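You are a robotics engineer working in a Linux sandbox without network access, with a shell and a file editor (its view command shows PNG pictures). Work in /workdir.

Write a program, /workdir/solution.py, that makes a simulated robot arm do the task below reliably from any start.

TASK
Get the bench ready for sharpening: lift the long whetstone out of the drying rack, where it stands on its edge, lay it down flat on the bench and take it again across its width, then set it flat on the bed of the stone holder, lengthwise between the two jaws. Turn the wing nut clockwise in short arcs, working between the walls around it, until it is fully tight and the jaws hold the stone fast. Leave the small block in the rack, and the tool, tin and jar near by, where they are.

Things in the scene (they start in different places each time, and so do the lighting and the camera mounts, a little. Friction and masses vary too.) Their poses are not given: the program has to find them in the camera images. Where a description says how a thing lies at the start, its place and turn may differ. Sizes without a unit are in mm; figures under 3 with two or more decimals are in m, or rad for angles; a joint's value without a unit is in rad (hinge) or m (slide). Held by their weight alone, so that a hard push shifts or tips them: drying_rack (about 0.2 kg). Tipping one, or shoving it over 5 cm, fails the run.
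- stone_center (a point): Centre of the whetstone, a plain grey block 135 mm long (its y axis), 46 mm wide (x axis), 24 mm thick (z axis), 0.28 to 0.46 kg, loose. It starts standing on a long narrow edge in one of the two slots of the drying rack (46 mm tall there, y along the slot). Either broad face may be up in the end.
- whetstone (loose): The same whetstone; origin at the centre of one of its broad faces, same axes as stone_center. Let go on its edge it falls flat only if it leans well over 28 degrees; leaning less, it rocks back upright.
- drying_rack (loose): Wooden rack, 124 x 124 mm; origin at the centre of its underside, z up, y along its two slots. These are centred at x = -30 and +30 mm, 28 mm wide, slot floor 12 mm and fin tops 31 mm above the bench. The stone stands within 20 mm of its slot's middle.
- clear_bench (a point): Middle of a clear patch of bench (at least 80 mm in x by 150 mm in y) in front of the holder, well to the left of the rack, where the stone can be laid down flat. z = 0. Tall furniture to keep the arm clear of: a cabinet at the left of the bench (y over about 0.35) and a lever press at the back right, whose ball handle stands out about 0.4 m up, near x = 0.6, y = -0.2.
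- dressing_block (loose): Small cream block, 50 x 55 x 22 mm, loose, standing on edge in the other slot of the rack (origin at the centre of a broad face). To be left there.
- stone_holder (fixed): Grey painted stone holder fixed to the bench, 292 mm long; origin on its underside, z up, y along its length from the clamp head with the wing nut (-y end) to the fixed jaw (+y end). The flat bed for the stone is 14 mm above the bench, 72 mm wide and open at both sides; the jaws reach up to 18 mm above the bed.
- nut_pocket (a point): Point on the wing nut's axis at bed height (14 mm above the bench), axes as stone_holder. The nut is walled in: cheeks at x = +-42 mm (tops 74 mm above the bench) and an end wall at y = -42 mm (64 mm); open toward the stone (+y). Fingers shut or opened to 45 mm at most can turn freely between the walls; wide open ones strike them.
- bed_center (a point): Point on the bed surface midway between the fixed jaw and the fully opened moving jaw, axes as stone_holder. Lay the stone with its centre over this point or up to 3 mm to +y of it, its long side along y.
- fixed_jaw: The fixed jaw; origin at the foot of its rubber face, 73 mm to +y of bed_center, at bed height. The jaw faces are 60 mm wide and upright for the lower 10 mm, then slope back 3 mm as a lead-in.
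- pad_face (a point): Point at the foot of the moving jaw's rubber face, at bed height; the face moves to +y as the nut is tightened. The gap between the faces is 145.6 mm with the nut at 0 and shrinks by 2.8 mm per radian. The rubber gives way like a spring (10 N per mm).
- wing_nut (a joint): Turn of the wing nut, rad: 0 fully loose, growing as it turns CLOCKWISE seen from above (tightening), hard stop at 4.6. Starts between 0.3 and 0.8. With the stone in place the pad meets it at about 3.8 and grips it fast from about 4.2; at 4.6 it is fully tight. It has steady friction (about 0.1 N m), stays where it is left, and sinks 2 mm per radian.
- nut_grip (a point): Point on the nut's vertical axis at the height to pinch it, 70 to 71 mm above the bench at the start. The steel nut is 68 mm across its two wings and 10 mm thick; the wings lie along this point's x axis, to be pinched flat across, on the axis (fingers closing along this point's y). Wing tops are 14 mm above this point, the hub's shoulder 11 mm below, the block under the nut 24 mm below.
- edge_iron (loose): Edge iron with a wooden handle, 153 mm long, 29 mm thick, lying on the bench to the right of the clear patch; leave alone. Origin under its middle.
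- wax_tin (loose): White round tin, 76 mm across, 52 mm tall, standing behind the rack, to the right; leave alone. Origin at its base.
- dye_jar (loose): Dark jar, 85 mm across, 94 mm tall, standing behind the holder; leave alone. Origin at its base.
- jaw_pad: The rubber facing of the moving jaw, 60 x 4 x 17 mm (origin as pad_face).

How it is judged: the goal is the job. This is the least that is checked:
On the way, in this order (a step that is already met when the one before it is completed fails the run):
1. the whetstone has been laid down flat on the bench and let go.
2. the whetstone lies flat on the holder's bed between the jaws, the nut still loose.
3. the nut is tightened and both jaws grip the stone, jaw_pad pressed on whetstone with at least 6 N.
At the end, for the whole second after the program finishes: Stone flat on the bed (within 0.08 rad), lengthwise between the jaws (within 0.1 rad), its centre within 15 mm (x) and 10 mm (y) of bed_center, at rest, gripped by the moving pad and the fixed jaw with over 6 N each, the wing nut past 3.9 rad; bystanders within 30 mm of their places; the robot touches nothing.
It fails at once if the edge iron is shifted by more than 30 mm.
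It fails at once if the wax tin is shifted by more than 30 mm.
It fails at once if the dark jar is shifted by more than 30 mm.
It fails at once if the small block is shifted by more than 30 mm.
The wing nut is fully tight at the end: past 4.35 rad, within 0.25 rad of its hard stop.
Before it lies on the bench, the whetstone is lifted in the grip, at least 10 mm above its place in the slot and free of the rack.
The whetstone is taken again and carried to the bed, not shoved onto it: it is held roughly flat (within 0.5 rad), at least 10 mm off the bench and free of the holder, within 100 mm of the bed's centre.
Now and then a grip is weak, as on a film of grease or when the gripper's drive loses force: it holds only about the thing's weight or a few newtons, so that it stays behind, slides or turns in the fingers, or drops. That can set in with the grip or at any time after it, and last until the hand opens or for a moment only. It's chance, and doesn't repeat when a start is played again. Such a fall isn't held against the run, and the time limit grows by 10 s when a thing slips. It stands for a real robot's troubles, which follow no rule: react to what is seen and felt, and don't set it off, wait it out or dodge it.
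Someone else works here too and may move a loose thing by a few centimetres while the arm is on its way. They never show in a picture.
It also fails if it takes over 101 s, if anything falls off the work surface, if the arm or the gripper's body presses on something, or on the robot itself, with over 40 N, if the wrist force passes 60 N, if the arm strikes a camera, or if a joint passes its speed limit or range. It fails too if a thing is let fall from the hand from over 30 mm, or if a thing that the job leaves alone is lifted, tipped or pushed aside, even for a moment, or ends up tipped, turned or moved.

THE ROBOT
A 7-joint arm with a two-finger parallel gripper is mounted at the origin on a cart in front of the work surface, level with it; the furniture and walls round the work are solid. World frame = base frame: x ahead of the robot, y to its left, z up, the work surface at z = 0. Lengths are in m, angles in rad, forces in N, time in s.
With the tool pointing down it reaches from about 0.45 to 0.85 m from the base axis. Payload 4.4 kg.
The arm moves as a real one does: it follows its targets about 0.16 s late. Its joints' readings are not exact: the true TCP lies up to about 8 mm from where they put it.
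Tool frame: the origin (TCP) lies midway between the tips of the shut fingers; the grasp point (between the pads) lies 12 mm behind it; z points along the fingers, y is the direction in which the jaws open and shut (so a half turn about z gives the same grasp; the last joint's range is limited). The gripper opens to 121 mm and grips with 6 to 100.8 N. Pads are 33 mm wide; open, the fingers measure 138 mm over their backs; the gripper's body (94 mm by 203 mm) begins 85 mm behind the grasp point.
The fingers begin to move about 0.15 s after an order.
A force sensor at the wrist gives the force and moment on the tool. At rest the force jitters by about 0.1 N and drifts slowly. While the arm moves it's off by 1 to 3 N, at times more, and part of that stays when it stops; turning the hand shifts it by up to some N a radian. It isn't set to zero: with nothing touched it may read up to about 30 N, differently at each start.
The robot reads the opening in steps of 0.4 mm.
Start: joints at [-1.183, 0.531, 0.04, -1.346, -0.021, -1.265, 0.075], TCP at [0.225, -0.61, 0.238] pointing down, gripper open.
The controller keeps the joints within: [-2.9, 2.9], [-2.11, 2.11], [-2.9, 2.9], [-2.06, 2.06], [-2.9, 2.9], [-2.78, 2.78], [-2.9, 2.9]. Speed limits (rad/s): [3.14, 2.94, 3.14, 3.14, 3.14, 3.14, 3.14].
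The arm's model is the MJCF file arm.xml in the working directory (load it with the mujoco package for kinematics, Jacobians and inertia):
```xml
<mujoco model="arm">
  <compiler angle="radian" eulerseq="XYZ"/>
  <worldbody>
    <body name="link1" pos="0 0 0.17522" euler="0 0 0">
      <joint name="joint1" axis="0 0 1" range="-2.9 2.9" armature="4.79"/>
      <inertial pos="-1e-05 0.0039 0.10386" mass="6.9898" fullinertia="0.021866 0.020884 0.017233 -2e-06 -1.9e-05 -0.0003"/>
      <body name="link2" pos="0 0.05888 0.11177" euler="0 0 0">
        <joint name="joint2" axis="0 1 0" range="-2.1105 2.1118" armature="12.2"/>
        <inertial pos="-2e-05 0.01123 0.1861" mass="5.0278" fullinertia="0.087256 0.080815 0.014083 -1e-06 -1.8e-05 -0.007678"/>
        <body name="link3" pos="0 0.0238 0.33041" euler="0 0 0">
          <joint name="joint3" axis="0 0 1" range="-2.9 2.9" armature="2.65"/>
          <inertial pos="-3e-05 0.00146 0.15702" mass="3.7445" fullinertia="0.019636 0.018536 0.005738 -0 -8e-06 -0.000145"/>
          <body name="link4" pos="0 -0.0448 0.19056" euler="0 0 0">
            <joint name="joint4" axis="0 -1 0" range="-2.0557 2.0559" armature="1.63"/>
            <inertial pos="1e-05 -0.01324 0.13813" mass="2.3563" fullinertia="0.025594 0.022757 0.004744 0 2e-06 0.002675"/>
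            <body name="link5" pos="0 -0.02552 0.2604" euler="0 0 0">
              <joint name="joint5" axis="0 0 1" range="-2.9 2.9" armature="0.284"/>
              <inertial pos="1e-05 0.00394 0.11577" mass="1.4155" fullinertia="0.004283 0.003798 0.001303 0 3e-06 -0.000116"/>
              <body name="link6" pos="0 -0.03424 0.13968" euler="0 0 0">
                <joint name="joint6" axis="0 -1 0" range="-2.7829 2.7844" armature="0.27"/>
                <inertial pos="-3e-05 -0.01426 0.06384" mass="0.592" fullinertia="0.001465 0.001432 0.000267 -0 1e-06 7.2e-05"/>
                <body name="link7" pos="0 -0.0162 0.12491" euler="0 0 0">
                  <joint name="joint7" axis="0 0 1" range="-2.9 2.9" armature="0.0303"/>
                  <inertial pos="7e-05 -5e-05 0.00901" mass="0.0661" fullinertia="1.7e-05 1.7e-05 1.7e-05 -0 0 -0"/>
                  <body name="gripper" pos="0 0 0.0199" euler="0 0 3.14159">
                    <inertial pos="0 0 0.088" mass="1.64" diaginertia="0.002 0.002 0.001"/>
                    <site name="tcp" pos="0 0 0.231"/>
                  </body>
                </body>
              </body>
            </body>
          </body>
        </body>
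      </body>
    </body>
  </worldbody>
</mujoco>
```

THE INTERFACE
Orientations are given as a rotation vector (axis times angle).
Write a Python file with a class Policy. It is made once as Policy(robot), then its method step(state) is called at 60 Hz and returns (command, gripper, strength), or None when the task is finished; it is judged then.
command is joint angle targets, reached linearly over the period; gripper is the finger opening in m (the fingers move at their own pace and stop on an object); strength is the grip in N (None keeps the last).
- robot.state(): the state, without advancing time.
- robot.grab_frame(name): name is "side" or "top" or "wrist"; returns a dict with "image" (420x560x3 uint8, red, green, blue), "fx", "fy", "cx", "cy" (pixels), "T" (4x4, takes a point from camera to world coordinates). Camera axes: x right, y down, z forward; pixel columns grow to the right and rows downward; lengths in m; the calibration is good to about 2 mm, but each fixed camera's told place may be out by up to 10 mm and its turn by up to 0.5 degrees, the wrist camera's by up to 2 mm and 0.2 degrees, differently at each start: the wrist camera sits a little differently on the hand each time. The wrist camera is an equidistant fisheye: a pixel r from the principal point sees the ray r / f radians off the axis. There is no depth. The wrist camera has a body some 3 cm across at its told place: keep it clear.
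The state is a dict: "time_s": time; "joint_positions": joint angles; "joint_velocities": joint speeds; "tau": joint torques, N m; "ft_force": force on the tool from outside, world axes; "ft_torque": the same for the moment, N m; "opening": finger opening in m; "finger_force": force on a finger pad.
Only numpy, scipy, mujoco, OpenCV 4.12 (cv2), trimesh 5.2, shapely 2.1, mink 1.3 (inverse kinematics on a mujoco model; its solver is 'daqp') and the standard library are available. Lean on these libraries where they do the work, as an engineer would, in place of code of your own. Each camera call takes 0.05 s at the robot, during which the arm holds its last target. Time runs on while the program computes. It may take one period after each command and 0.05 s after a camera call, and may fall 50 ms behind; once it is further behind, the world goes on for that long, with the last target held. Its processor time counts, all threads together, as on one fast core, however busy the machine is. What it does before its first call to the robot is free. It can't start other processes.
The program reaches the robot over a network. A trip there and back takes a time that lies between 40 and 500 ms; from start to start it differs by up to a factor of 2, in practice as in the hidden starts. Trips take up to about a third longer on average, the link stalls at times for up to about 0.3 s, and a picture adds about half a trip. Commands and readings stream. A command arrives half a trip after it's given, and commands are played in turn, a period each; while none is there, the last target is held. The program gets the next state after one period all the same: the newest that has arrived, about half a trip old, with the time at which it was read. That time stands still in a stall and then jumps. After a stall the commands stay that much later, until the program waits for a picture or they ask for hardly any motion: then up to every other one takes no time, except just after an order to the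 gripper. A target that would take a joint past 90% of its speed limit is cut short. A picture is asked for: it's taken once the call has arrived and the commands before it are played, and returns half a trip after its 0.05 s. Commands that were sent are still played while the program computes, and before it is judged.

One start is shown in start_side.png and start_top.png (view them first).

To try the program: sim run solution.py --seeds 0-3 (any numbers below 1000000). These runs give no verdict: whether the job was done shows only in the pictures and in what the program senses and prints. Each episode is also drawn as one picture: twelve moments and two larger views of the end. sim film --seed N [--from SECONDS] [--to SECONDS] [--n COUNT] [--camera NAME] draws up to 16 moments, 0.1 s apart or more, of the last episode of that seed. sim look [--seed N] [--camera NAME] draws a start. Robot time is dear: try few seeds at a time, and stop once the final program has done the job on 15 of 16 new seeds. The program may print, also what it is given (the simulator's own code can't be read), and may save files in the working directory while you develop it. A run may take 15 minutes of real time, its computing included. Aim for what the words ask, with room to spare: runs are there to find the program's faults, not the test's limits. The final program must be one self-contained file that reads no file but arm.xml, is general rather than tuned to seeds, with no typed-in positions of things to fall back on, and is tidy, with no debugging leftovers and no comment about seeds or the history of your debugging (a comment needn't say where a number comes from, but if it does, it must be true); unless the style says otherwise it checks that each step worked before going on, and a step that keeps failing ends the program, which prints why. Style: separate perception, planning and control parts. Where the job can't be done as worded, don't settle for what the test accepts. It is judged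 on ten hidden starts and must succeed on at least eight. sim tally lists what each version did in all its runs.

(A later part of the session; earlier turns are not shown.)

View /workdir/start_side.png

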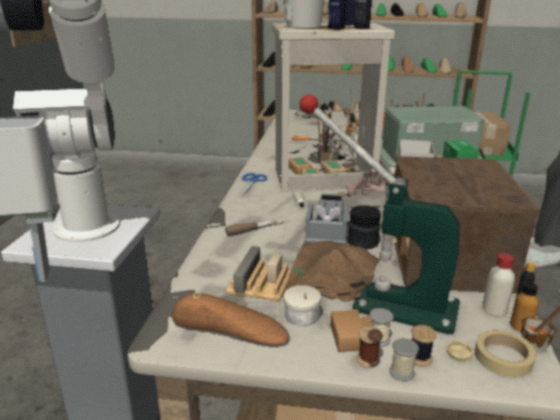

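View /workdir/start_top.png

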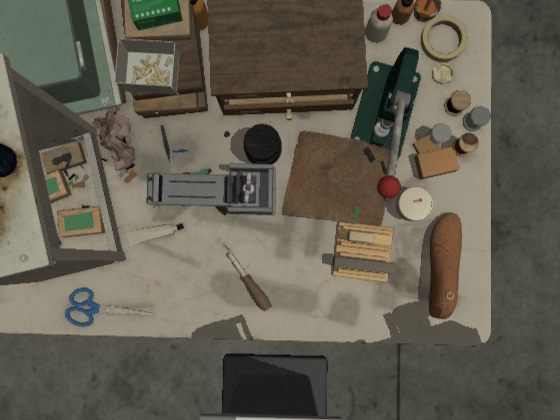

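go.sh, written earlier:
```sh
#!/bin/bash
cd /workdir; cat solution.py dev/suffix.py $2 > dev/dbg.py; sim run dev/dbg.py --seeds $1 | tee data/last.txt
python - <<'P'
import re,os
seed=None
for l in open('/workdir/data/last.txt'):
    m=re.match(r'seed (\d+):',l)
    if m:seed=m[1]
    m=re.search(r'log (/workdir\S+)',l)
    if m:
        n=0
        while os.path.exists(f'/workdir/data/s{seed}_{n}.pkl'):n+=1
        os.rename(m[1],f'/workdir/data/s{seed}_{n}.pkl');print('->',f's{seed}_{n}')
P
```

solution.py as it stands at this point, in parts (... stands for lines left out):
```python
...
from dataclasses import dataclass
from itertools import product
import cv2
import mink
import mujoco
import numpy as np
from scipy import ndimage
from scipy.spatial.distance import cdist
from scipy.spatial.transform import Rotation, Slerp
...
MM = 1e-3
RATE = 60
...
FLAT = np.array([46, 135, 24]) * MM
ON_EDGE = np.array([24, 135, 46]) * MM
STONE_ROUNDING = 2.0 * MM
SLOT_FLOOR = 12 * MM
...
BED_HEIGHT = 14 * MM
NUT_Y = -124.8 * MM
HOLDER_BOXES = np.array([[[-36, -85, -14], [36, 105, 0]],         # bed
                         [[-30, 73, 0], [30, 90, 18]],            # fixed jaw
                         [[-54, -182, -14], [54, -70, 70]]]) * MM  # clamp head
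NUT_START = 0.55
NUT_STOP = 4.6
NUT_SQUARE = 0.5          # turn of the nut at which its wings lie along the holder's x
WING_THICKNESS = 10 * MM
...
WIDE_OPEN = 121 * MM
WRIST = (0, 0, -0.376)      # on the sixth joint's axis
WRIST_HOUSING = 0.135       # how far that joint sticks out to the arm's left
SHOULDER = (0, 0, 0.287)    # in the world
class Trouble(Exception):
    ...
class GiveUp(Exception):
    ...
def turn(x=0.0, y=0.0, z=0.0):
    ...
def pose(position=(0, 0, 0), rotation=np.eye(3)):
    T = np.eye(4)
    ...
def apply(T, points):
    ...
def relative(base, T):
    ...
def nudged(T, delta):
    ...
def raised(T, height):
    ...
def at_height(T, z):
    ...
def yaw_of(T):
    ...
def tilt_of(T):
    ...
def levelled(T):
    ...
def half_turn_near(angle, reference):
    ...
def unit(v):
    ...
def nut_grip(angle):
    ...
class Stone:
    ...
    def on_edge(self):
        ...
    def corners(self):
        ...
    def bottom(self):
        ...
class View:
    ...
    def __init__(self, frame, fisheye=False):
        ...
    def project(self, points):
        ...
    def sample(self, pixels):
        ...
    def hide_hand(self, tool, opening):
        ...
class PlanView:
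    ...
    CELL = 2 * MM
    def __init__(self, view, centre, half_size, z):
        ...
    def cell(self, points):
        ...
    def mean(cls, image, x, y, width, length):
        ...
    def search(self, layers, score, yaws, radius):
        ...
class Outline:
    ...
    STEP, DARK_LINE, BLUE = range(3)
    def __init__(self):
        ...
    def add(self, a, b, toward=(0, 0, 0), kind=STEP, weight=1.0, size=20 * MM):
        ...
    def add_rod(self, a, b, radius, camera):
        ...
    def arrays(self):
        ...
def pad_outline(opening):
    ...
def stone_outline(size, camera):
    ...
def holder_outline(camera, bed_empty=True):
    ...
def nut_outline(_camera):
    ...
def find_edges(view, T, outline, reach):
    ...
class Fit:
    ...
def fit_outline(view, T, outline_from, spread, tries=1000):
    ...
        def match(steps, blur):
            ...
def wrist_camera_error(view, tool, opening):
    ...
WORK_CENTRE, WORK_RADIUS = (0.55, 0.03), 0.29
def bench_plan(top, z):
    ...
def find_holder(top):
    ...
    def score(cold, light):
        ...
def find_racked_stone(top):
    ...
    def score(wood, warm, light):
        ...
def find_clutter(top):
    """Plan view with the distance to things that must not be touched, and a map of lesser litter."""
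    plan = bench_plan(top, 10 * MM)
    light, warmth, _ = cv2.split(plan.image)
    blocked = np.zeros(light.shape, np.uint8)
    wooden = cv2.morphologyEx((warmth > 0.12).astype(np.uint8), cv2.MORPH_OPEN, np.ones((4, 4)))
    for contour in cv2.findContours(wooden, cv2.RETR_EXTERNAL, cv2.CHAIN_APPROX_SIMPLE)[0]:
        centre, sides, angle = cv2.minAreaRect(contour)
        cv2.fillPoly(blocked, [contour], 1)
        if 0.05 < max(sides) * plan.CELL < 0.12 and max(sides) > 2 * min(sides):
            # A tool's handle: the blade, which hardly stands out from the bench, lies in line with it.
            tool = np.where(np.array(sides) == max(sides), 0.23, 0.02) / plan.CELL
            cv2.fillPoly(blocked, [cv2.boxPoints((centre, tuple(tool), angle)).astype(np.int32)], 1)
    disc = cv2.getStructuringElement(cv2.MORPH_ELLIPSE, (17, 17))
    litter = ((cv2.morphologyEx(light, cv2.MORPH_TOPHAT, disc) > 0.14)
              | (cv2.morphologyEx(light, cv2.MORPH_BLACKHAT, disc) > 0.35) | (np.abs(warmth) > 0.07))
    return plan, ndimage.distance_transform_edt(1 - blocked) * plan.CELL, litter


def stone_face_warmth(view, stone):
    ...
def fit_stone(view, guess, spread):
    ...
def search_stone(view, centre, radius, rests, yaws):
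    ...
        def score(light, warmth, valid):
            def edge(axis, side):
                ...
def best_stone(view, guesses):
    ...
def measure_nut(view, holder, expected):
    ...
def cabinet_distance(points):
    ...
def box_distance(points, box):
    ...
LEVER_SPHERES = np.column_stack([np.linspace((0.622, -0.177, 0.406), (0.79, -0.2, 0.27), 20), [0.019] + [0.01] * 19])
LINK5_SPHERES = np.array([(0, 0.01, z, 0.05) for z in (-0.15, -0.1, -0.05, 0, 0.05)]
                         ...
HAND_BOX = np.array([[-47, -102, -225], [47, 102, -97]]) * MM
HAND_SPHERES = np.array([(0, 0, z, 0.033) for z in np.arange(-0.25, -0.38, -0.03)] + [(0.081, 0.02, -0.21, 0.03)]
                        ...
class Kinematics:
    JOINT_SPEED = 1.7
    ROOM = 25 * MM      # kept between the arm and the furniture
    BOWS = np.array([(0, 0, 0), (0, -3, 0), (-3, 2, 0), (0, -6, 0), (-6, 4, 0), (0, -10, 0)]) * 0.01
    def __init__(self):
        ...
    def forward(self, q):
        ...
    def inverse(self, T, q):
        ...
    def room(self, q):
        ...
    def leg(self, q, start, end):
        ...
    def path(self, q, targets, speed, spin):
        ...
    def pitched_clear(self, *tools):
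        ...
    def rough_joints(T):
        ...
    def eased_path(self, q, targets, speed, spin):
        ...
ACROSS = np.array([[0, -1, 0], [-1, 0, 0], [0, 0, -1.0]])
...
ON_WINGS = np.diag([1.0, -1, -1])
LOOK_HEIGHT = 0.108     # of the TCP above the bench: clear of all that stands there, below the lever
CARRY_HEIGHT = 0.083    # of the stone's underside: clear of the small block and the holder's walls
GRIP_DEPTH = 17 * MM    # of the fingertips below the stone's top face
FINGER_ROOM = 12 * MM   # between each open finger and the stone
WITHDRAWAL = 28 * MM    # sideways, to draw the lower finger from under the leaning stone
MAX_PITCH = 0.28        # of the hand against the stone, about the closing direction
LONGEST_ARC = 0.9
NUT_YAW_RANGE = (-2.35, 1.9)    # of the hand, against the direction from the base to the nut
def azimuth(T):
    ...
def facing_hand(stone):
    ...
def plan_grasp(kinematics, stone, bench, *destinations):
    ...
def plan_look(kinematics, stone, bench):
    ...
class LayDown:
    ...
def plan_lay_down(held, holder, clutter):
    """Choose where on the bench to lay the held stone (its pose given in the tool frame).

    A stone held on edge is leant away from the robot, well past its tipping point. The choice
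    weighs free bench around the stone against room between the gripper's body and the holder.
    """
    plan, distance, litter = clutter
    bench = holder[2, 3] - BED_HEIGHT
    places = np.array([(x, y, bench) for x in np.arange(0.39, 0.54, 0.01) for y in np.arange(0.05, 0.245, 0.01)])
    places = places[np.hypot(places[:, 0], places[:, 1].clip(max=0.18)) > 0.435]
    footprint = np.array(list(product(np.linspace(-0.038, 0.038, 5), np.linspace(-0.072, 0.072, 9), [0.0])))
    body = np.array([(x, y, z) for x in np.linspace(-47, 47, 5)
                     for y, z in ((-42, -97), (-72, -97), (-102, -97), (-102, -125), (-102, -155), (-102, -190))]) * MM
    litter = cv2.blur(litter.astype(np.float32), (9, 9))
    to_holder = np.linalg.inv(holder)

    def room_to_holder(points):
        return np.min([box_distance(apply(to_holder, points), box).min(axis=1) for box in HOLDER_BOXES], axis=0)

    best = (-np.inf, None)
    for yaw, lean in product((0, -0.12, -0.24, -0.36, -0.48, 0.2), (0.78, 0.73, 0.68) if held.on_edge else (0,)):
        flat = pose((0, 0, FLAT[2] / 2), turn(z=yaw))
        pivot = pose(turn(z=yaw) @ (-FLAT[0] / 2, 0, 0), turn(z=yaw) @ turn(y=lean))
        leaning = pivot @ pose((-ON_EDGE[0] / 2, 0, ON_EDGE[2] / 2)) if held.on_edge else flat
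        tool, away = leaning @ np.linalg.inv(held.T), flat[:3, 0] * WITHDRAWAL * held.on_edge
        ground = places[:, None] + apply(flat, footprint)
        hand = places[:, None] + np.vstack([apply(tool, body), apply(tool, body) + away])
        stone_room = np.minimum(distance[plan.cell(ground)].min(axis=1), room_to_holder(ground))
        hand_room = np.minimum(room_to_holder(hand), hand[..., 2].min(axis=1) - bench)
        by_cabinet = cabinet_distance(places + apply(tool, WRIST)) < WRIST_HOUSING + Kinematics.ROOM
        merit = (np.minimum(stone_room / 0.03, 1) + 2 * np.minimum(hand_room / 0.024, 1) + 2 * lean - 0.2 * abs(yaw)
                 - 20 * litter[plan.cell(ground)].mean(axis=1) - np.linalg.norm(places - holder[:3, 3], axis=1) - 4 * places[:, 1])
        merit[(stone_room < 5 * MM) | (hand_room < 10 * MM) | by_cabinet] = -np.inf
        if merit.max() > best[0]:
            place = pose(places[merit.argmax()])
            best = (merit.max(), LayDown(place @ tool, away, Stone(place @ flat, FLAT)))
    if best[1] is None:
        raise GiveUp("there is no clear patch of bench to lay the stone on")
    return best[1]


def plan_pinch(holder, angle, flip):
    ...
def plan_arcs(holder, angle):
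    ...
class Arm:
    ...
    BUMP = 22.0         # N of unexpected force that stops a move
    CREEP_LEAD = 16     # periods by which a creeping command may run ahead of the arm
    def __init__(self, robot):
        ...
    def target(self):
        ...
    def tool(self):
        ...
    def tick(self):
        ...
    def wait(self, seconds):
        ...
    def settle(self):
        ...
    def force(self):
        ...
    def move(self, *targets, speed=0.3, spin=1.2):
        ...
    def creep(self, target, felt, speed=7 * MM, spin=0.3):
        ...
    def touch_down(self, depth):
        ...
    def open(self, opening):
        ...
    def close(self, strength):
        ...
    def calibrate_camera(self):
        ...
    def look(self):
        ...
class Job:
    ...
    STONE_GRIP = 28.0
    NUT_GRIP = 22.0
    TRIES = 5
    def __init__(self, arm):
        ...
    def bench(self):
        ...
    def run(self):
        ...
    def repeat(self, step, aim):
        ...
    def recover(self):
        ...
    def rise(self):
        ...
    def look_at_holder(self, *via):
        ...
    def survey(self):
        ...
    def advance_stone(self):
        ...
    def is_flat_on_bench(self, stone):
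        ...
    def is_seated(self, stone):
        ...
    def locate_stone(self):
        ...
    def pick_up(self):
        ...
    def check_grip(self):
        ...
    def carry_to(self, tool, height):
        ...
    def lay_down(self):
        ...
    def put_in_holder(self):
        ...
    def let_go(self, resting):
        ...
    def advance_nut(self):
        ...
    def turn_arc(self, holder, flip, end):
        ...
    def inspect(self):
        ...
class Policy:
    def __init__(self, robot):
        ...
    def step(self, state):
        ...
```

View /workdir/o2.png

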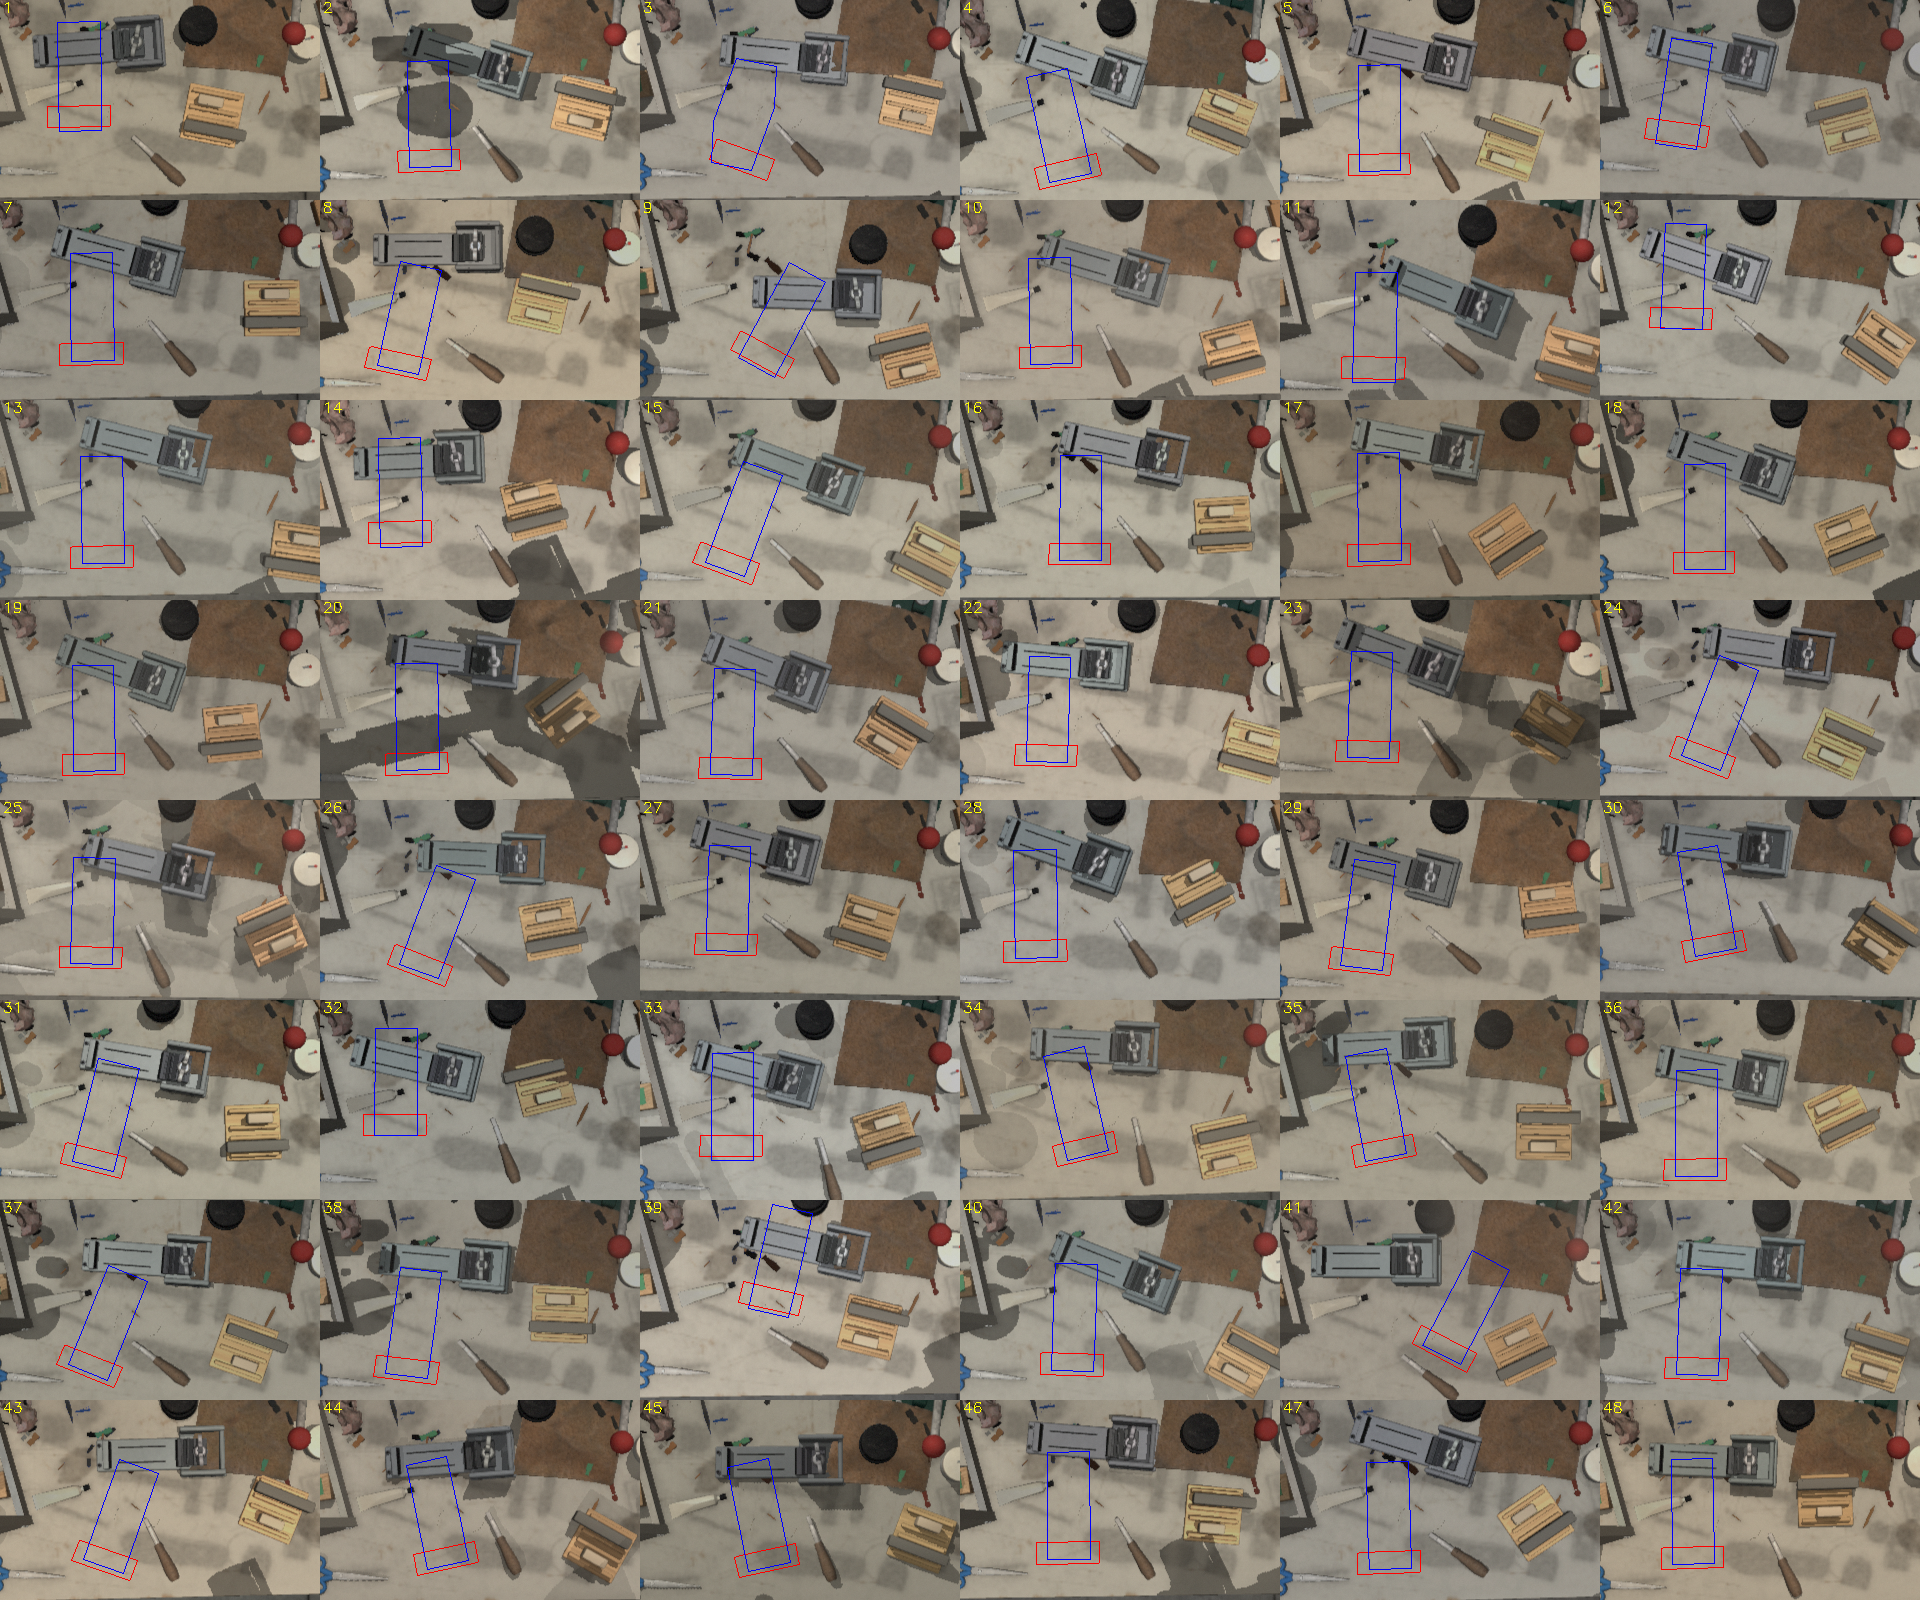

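```bash
cd /workdir; python - <<'E'
s=open('solution.py').read()
s=s.replace("np.arange(0.05, 0.245, 0.01)","np.arange(0.12, 0.245, 0.01)").replace("np.arange(0.39, 0.54, 0.01)","np.arange(0.39, 0.505, 0.01)")
s=s.replace('''    blocked = np.zeros(light.shape, np.uint8)
''','''    blocked = cv2.morphologyEx((light < -1.1).astype(np.uint8), cv2.MORPH_OPEN, np.ones((22, 22)))   # the dark jar
''')
s=s.replace('''        by_cabinet =''','''        hand_room = np.minimum(hand_room, np.maximum(distance[plan.cell(hand)], hand[..., 2] - bench - 0.045).min(axis=1))
        by_cabinet =''')
s=s.replace("np.maximum(distance[plan.cell(hand)], hand[..., 2] - bench - 0.045).min(axis=1))","distance[plan.cell(hand[:, np.tile(body[:, 1] < -0.1, 2)])].min(axis=1))")
open('solution.py','w').write(s)
E
python dev/i.py | cut -c1-62,108- | awk 'NR%2{printf "%s   ",$0;next}1'; dev/go.sh 1; python dev/rep.py s1_1
```

View /workdir/o.png

```text
1 pitch 0.00 0.16 [0.49 0.23] yaw 0.0 lean 0.68 0.06 0.20 10.3cab 0.026 ball 0.064   2 pitch 0.00 0.04 [0.4  0.18] yaw 0.0 lean 0.78 0.05 0.14 10.7 1.623 2.169] cab 0.025 ball 0.027
3 pitch 0.20 0.08 [0.4 0.2] yaw -0.4 lean 0.75 0.05 0.26 11.261.589 2.173] cab 0.023 ball 0.018   4 pitch 0.00 0.04 [0.41 0.17] yaw 0.2 lean 0.78 0.05 0.12 10.8 1.66  2.232] cab 0.020 ball 0.043
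5 pitch 0.00 0.16 [0.44 0.22] yaw 0.0 lean 0.78 0.05 0.15 10.5 1.711 2.117] cab 0.025 ball 0.064   6 pitch 0.00 0.20 [0.45 0.24] yaw -0.1 lean 0.68 0.05 0.16 10.] cab 0.022 ball 0.063
7 pitch 0.00 0.08 [0.41 0.19] yaw 0.0 lean 0.78 0.05 0.13 10.9 1.644 2.161] cab 0.027 ball 0.041   8 pitch 0.00 0.16 [0.43 0.23] yaw 0.0 lean 0.78 0.05 0.18 10.7 1.697 1.925] cab 0.022 ball 0.029
9 pitch 0.00 0.16 [0.44 0.23] yaw 0.0 lean 0.78 0.05 0.15 10.2 1.716 1.878] cab 0.025 ball 0.064   10 pitch 0.00 0.08 [0.41 0.2 ] yaw 0.0 lean 0.78 0.05 0.16 10.6 1.648 2.128] cab 0.035 ball 0.064
11 pitch 0.00 0.12 [0.41 0.21] yaw 0.0 lean 0.68 0.06 0.14 10.7 1.541 2.156] cab 0.026 ball 0.052   12 pitch 0.00 0.16 [0.49 0.23] yaw 0.0 lean 0.73 0.06 0.16 10.4 1.756 2.232] cab 0.026 ball 0.062
13 pitch 0.00 0.16 [0.43 0.22] yaw 0.0 lean 0.78 0.06 0.16 11.9 1.692 2.097] cab 0.023 ball 0.055   14 pitch 0.00 0.20 [0.49 0.24] yaw 0.0 lean 0.68 0.06 0.16 10.] cab 0.021 ball 0.064
15 pitch 0.00 0.12 [0.4  0.23] yaw -0.4 lean 0.78 0.06 0.21 1144 1.529 2.167] cab 0.032 ball 0.056   16 pitch 0.00 0.16 [0.44 0.23] yaw 0.0 lean 0.78 0.05 0.16 10.1 1.716 2.006] cab 0.025 ball 0.057
17 pitch 0.00 0.16 [0.44 0.22] yaw 0.0 lean 0.78 0.05 0.15 11.9 1.711 2.066] cab 0.025 ball 0.064   18 pitch 0.00 0.08 [0.4 0.2] yaw 0.0 lean 0.78 0.05 0.15 11.031.63  2.247] cab 0.031 ball 0.064
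19 pitch 0.00 0.12 [0.4  0.21] yaw 0.0 lean 0.78 0.05 0.15 10.4 1.634 2.262] cab 0.032 ball 0.064   20 pitch 0.00 0.08 [0.4  0.19] yaw 0.0 lean 0.78 0.05 0.13 10.3 1.626 2.   ] cab 0.026 ball 0.037
21 pitch 0.00 0.08 [0.4 0.2] yaw 0.0 lean 0.78 0.06 0.15 10.95cab 0.035 ball 0.030   22 pitch 0.00 0.16 [0.43 0.23] yaw 0.0 lean 0.78 0.06 0.19 11.9 1.697 1.994] cab 0.022 ball 0.053
23 pitch 0.00 0.08 [0.41 0.2 ] yaw 0.0 lean 0.78 0.05 0.15 10.6 1.648 2.222] cab 0.032 ball 0.046   24 pitch 0.00 0.16 [0.4  0.22] yaw 0.0 lean 0.78 0.06 0.16 10.  1.638 1.932] cab 0.016 ball 0.054
25 pitch 0.00 0.08 [0.4 0.2] yaw 0.0 lean 0.78 0.06 0.15 10.761.63  2.038] cab 0.035 ball 0.049   26 pitch 0.00 0.12 [0.4  0.21] yaw 0.0 lean 0.78 0.06 0.15 10.4 1.634 1.852] cab 0.032 ball 0.064
27 pitch 0.00 0.12 [0.42 0.21] yaw 0.0 lean 0.78 0.06 0.14 10.  1.67  2.144] cab 0.020 ball 0.064   28 pitch 0.00 0.16 [0.4  0.22] yaw 0.0 lean 0.78 0.05 0.16 11. cab 0.016 ball 0.047
29 pitch 0.00 0.20 [0.42 0.24] yaw -0.1 lean 0.78 0.05 0.17 1125 1.649 2.175] cab 0.020 ball 0.035   30 pitch 0.00 0.16 [0.43 0.22] yaw 0.0 lean 0.78 0.06 0.16 11.9 1.692 2.08 ] cab 0.023 ball 0.037
31 pitch 0.00 0.08 [0.4 0.2] yaw -0.2 lean 0.78 0.06 0.18 10.8cab 0.034 ball 0.064   32 pitch 0.00 0.20 [0.49 0.24] yaw 0.0 lean 0.73 0.06 0.16 10.1 1.761 2.148] cab 0.025 ball 0.064
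33 pitch 0.00 0.16 [0.46 0.23] yaw 0.0 lean 0.68 0.06 0.15 10.] cab 0.019 ball 0.064   34 pitch 0.00 0.00 [0.42 0.14] yaw 0.2 lean 0.78 0.05 0.11 10.4 1.661 1.947] cab 0.029 ball 0.064
35 pitch 0.00 0.04 [0.43 0.18] yaw 0.2 lean 0.78 0.05 0.13 10.9 1.702 1.87 ] cab 0.021 ball 0.036   36 pitch 0.00 0.16 [0.4  0.22] yaw 0.0 lean 0.78 0.05 0.15 10.  1.638 2.111] cab 0.016 ball 0.064
37 pitch 0.00 0.20 [0.41 0.24] yaw -0.1 lean 0.78 0.05 0.17 1106 1.631 1.96 ] cab 0.035 ball 0.049   38 pitch 0.00 0.16 [0.4  0.23] yaw -0.1 lean 0.78 0.05 0.18 1094 1.61  2.005] cab 0.035 ball 0.055
39 pitch 0.00 0.20 [0.47 0.24] yaw -0.1 lean 0.73 0.05 0.15 1042 1.687 2.029] cab 0.027 ball 0.058   40 pitch 0.00 0.08 [0.41 0.19] yaw 0.0 lean 0.78 0.05 0.13 10.2 1.644 2.237] cab 0.027 ball 0.038
41 pitch 0.00 0.20 [0.49 0.24] yaw 0.0 lean 0.73 0.05 0.17 10.8 1.761 1.898] cab 0.025 ball 0.064   42 pitch 0.00 0.08 [0.4  0.19] yaw 0.0 lean 0.78 0.05 0.14 11.3 1.626 1.908] cab 0.026 ball 0.037
43 pitch 0.00 0.08 [0.4 0.2] yaw 0.0 lean 0.78 0.05 0.17 10.861.63  1.84 ] cab 0.035 ball 0.020   44 pitch 0.00 0.00 [0.41 0.15] yaw 0.2 lean 0.78 0.05 0.11 10.] cab 0.017 ball 0.041
45 pitch 0.00 0.04 [0.41 0.17] yaw 0.2 lean 0.78 0.06 0.12 10.6 1.66  1.859] cab 0.020 ball 0.042   46 pitch 0.00 0.16 [0.43 0.23] yaw 0.0 lean 0.78 0.05 0.17 10.9 1.697 1.988] cab 0.022 ball 0.035
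47 pitch 0.00 0.16 [0.45 0.23] yaw 0.0 lean 0.78 0.05 0.17 10.8 1.735 2.193] cab 0.025 ball 0.064   48 pitch 0.00 0.16 [0.43 0.22] yaw 0.0 lean 0.78 0.06 0.15 10.9 1.692 1.984] cab 0.024 ball 0.055
seed 1: ran (55.01 s, 0.62 s of it while the program computed)
  peaks (forces smoothed over 0.04 s; joint_speed as a share of its limit): {'wrist_N': 13.32, 'joint_speed': 0.54}
  printed:
    log /workdir/data/run_217607131_2295.pkl
    Done: the stone is clamped, nut at 4.58 rad.
seed 1 drawn, picture: /workdir/pics/film_4_1.png
1 run
-> s1_1
== s1_1 cam err [-0.7 -1.7 -1.3]
  0.00 survey  tcp [ 225.3 -609.7  238. ] yaw -1.217
  0.00    [0] wrist_camera_error  sc 0.82 seen 1.00 pos [ 226.6 -608.5  239.4] yaw -1.217 d [-0.7 -1.7 -1.3] mrad [-0.  0. -0.]
  3.52    [2] survey  sc 0.78 seen 1.00 pos [645.4 219.5  15.4] yaw 0.075 d [-0. -0.  0.] mrad [-7.3  0.5  0.1]
  3.52    [2] nut  sc 0.44 seen 1.00 pos [654.8  95.6  72.8] yaw -0.234 d [0.1 0.2 0. ] mrad [ 0.   0.  32.7]
  3.75 locate_stone  tcp [660.9 225.8 149.1] yaw -1.508
  5.22    [3] stone ['best_stone', 'locate_stone'] sc 0.75 seen 1.00 pos [461.6 -75.3  40.1] yaw -0.199 d [ 0.2 -2.9  3.7] mrad [-1.3 -1.6 41.5]
  6.05    [4] stone ['best_stone', 'locate_stone'] sc 0.85 seen 0.90 pos [462.6 -71.8  39. ] yaw -0.198 d [ 0.1 -0.4 -1. ] mrad [-2.3  0.3 60.2]
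  6.28 pick_up  tcp [474.3 -62.6 109.4] yaw -1.770
  7.17    [5] stone ['pick_up', 'w'] sc 0.77 seen 0.70 pos [461.6 -70.7  39. ] yaw -0.198 d [-1.2  0.9  0. ] mrad [0.  0.  0.5]
  9.14 close 0.023854999999999998 tcp [461.9 -70.7  45.1] yaw -1.769 dF [-0.8  0.8  6.4]
 10.25    [6] stone ['check_grip', 'w'] sc 0.67 seen 0.31 pos [460.7 -70.4 103.6] yaw -0.200 d [-0.7  0.3 -3.6] mrad [ 0.   0.  -1.8]
 10.50 lay_down  tcp [461.3 -70.8 113.2] yaw -1.769
 12.62    [7] stone ['check_grip', 'w'] sc 0.63 seen 0.31 pos [383.  220.2  60.1] yaw -0.000 d [-0.2  0.2 -2.8] mrad [ 0.   0.  -0.6]
 14.69 creep True tcp [388.6 220.   38.8] yaw -1.570 dF [ 1.1 -1.1 11.2]
 16.94 locate_stone  tcp [417.6 220.   89.9] yaw -1.570
 18.21    [8] stone ['best_stone', 'locate_stone'] sc 0.76 seen 1.00 pos [390.2 220.5  15.3] yaw -0.011 d [ 0.2 -0.1  2. ] mrad [-3.6 -0.9 49.1]
 18.42 pick_up  tcp [409.9 235.7 109.5] yaw -1.570
 19.68    [9] stone ['pick_up', 'w'] sc 0.71 seen 0.65 pos [389.3 220.7  15.3] yaw -0.011 d [-0.9  0.2 -0. ] mrad [0.  0.  0.3]
 21.72 close 0.045875 tcp [389.4 220.8  11.5] yaw -1.581 dF [-0.   0.3 -5.7]
 22.94    [10] stone ['check_grip', 'w'] sc 0.71 seen 0.35 pos [389.1 221.3  91.8] yaw -0.012 d [-0.3  0.5 -4.7] mrad [ 0.  -0.  -0.8]
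 23.16 put_in_holder  tcp [389.2 220.6  92.3] yaw -1.582
 25.07    [11] stone ['check_grip', 'w'] sc 0.66 seen 0.35 pos [644.4 221.2  53.7] yaw 0.074 d [-0.3  0.5 -4. ] mrad [ 0.  -0.  -0.2]
 27.38 creep True tcp [645.6 221.1  25.4] yaw -1.496 dF [-1.5  0.6  7.5]
 28.64 locate_stone  tcp [646.  221.2  87.4] yaw -1.496
 29.22    [12] stone ['best_stone', 'locate_stone'] sc 0.72 seen 1.00 pos [645.6 220.6  22.8] yaw 0.078 d [ 0.2 -0.4 -4.6] mrad [ -0.3   2.  -56.6]
 29.46 advance_nut  tcp [653.7 236.9 108.6] yaw -1.496
 30.82    [13] advance_nut  sc 0.63 seen 0.80 pos [645.5 219.3  15.3] yaw 0.075 d [ 0.  -0.2 -0.1] mrad [0.  0.  0.5]
 30.82    [13] nut  sc 0.56 seen 1.00 pos [654.8  94.4  71.2] yaw -0.243 d [ 0.1 -0.4  0. ] mrad [ 0.   0.  41.1]
 32.30 turn_arc  tcp [654.9  94.7  74.7] yaw -0.243
 33.12 close 0.009909 tcp [654.8  94.6  67.3] yaw -0.243 dF [-0.5 -2.  -1.7]
 35.12 turn_arc  tcp [655.   94.7  65.6] yaw -1.000
 35.76 close 0.009909 tcp [654.7  94.5  65.7] yaw -1.000 dF [-4.9 -1.5  3.3]
 38.33 advance_nut  tcp [654.2  94.8  86.5] yaw -1.756
 40.77    [14] advance_nut  sc 0.69 seen 0.56 pos [645.4 219.4  16.7] yaw 0.075 d [ 0.  -0.   1.4] mrad [0.  0.  0.2]
 40.77    [14] nut  sc 0.59 seen 1.00 pos [654.8  95.   69.7] yaw -1.775 d [-0.   0.1  0. ] mrad [   0.    -0.  -129.9]
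 42.38 turn_arc  tcp [654.9  95.3  77.4] yaw 1.367
 43.27 close 0.009909 tcp [654.7  95.3  65.6] yaw 1.367 dF [-2.4  0.7 -1. ]
 45.27 turn_arc  tcp [654.8  95.   64.2] yaw 0.616
 45.92 close 0.009909 tcp [654.8  94.8  64.2] yaw 0.616 dF [-1.7  0.4  3.7]
 47.98 turn_arc  tcp [654.7  94.7  62.4] yaw -0.134
 48.61 close 0.009909 tcp [654.6  94.8  62.4] yaw -0.134 dF [ 1.4 -2.5 -6.7]
 51.23 creep True tcp [654.6  94.8  61. ] yaw -0.898 dF [-1.1  2.   9.4]
 52.27 inspect  tcp [654.8  95.4  89.8] yaw -0.898
 53.34    [15] nut  sc 0.57 seen 1.00 pos [655.2  95.7  63.7] yaw 2.276 d [ 0.3 -0.8  0. ] mrad [ 0.  0. 83.]
 53.34    [15] stone ['best_stone', 'inspect'] sc 0.70 seen 1.00 pos [645.4 222.6  25.1] yaw 0.075 d [-0.1  2.   2.3] mrad [ 7.7  0.3 -3.3]
```

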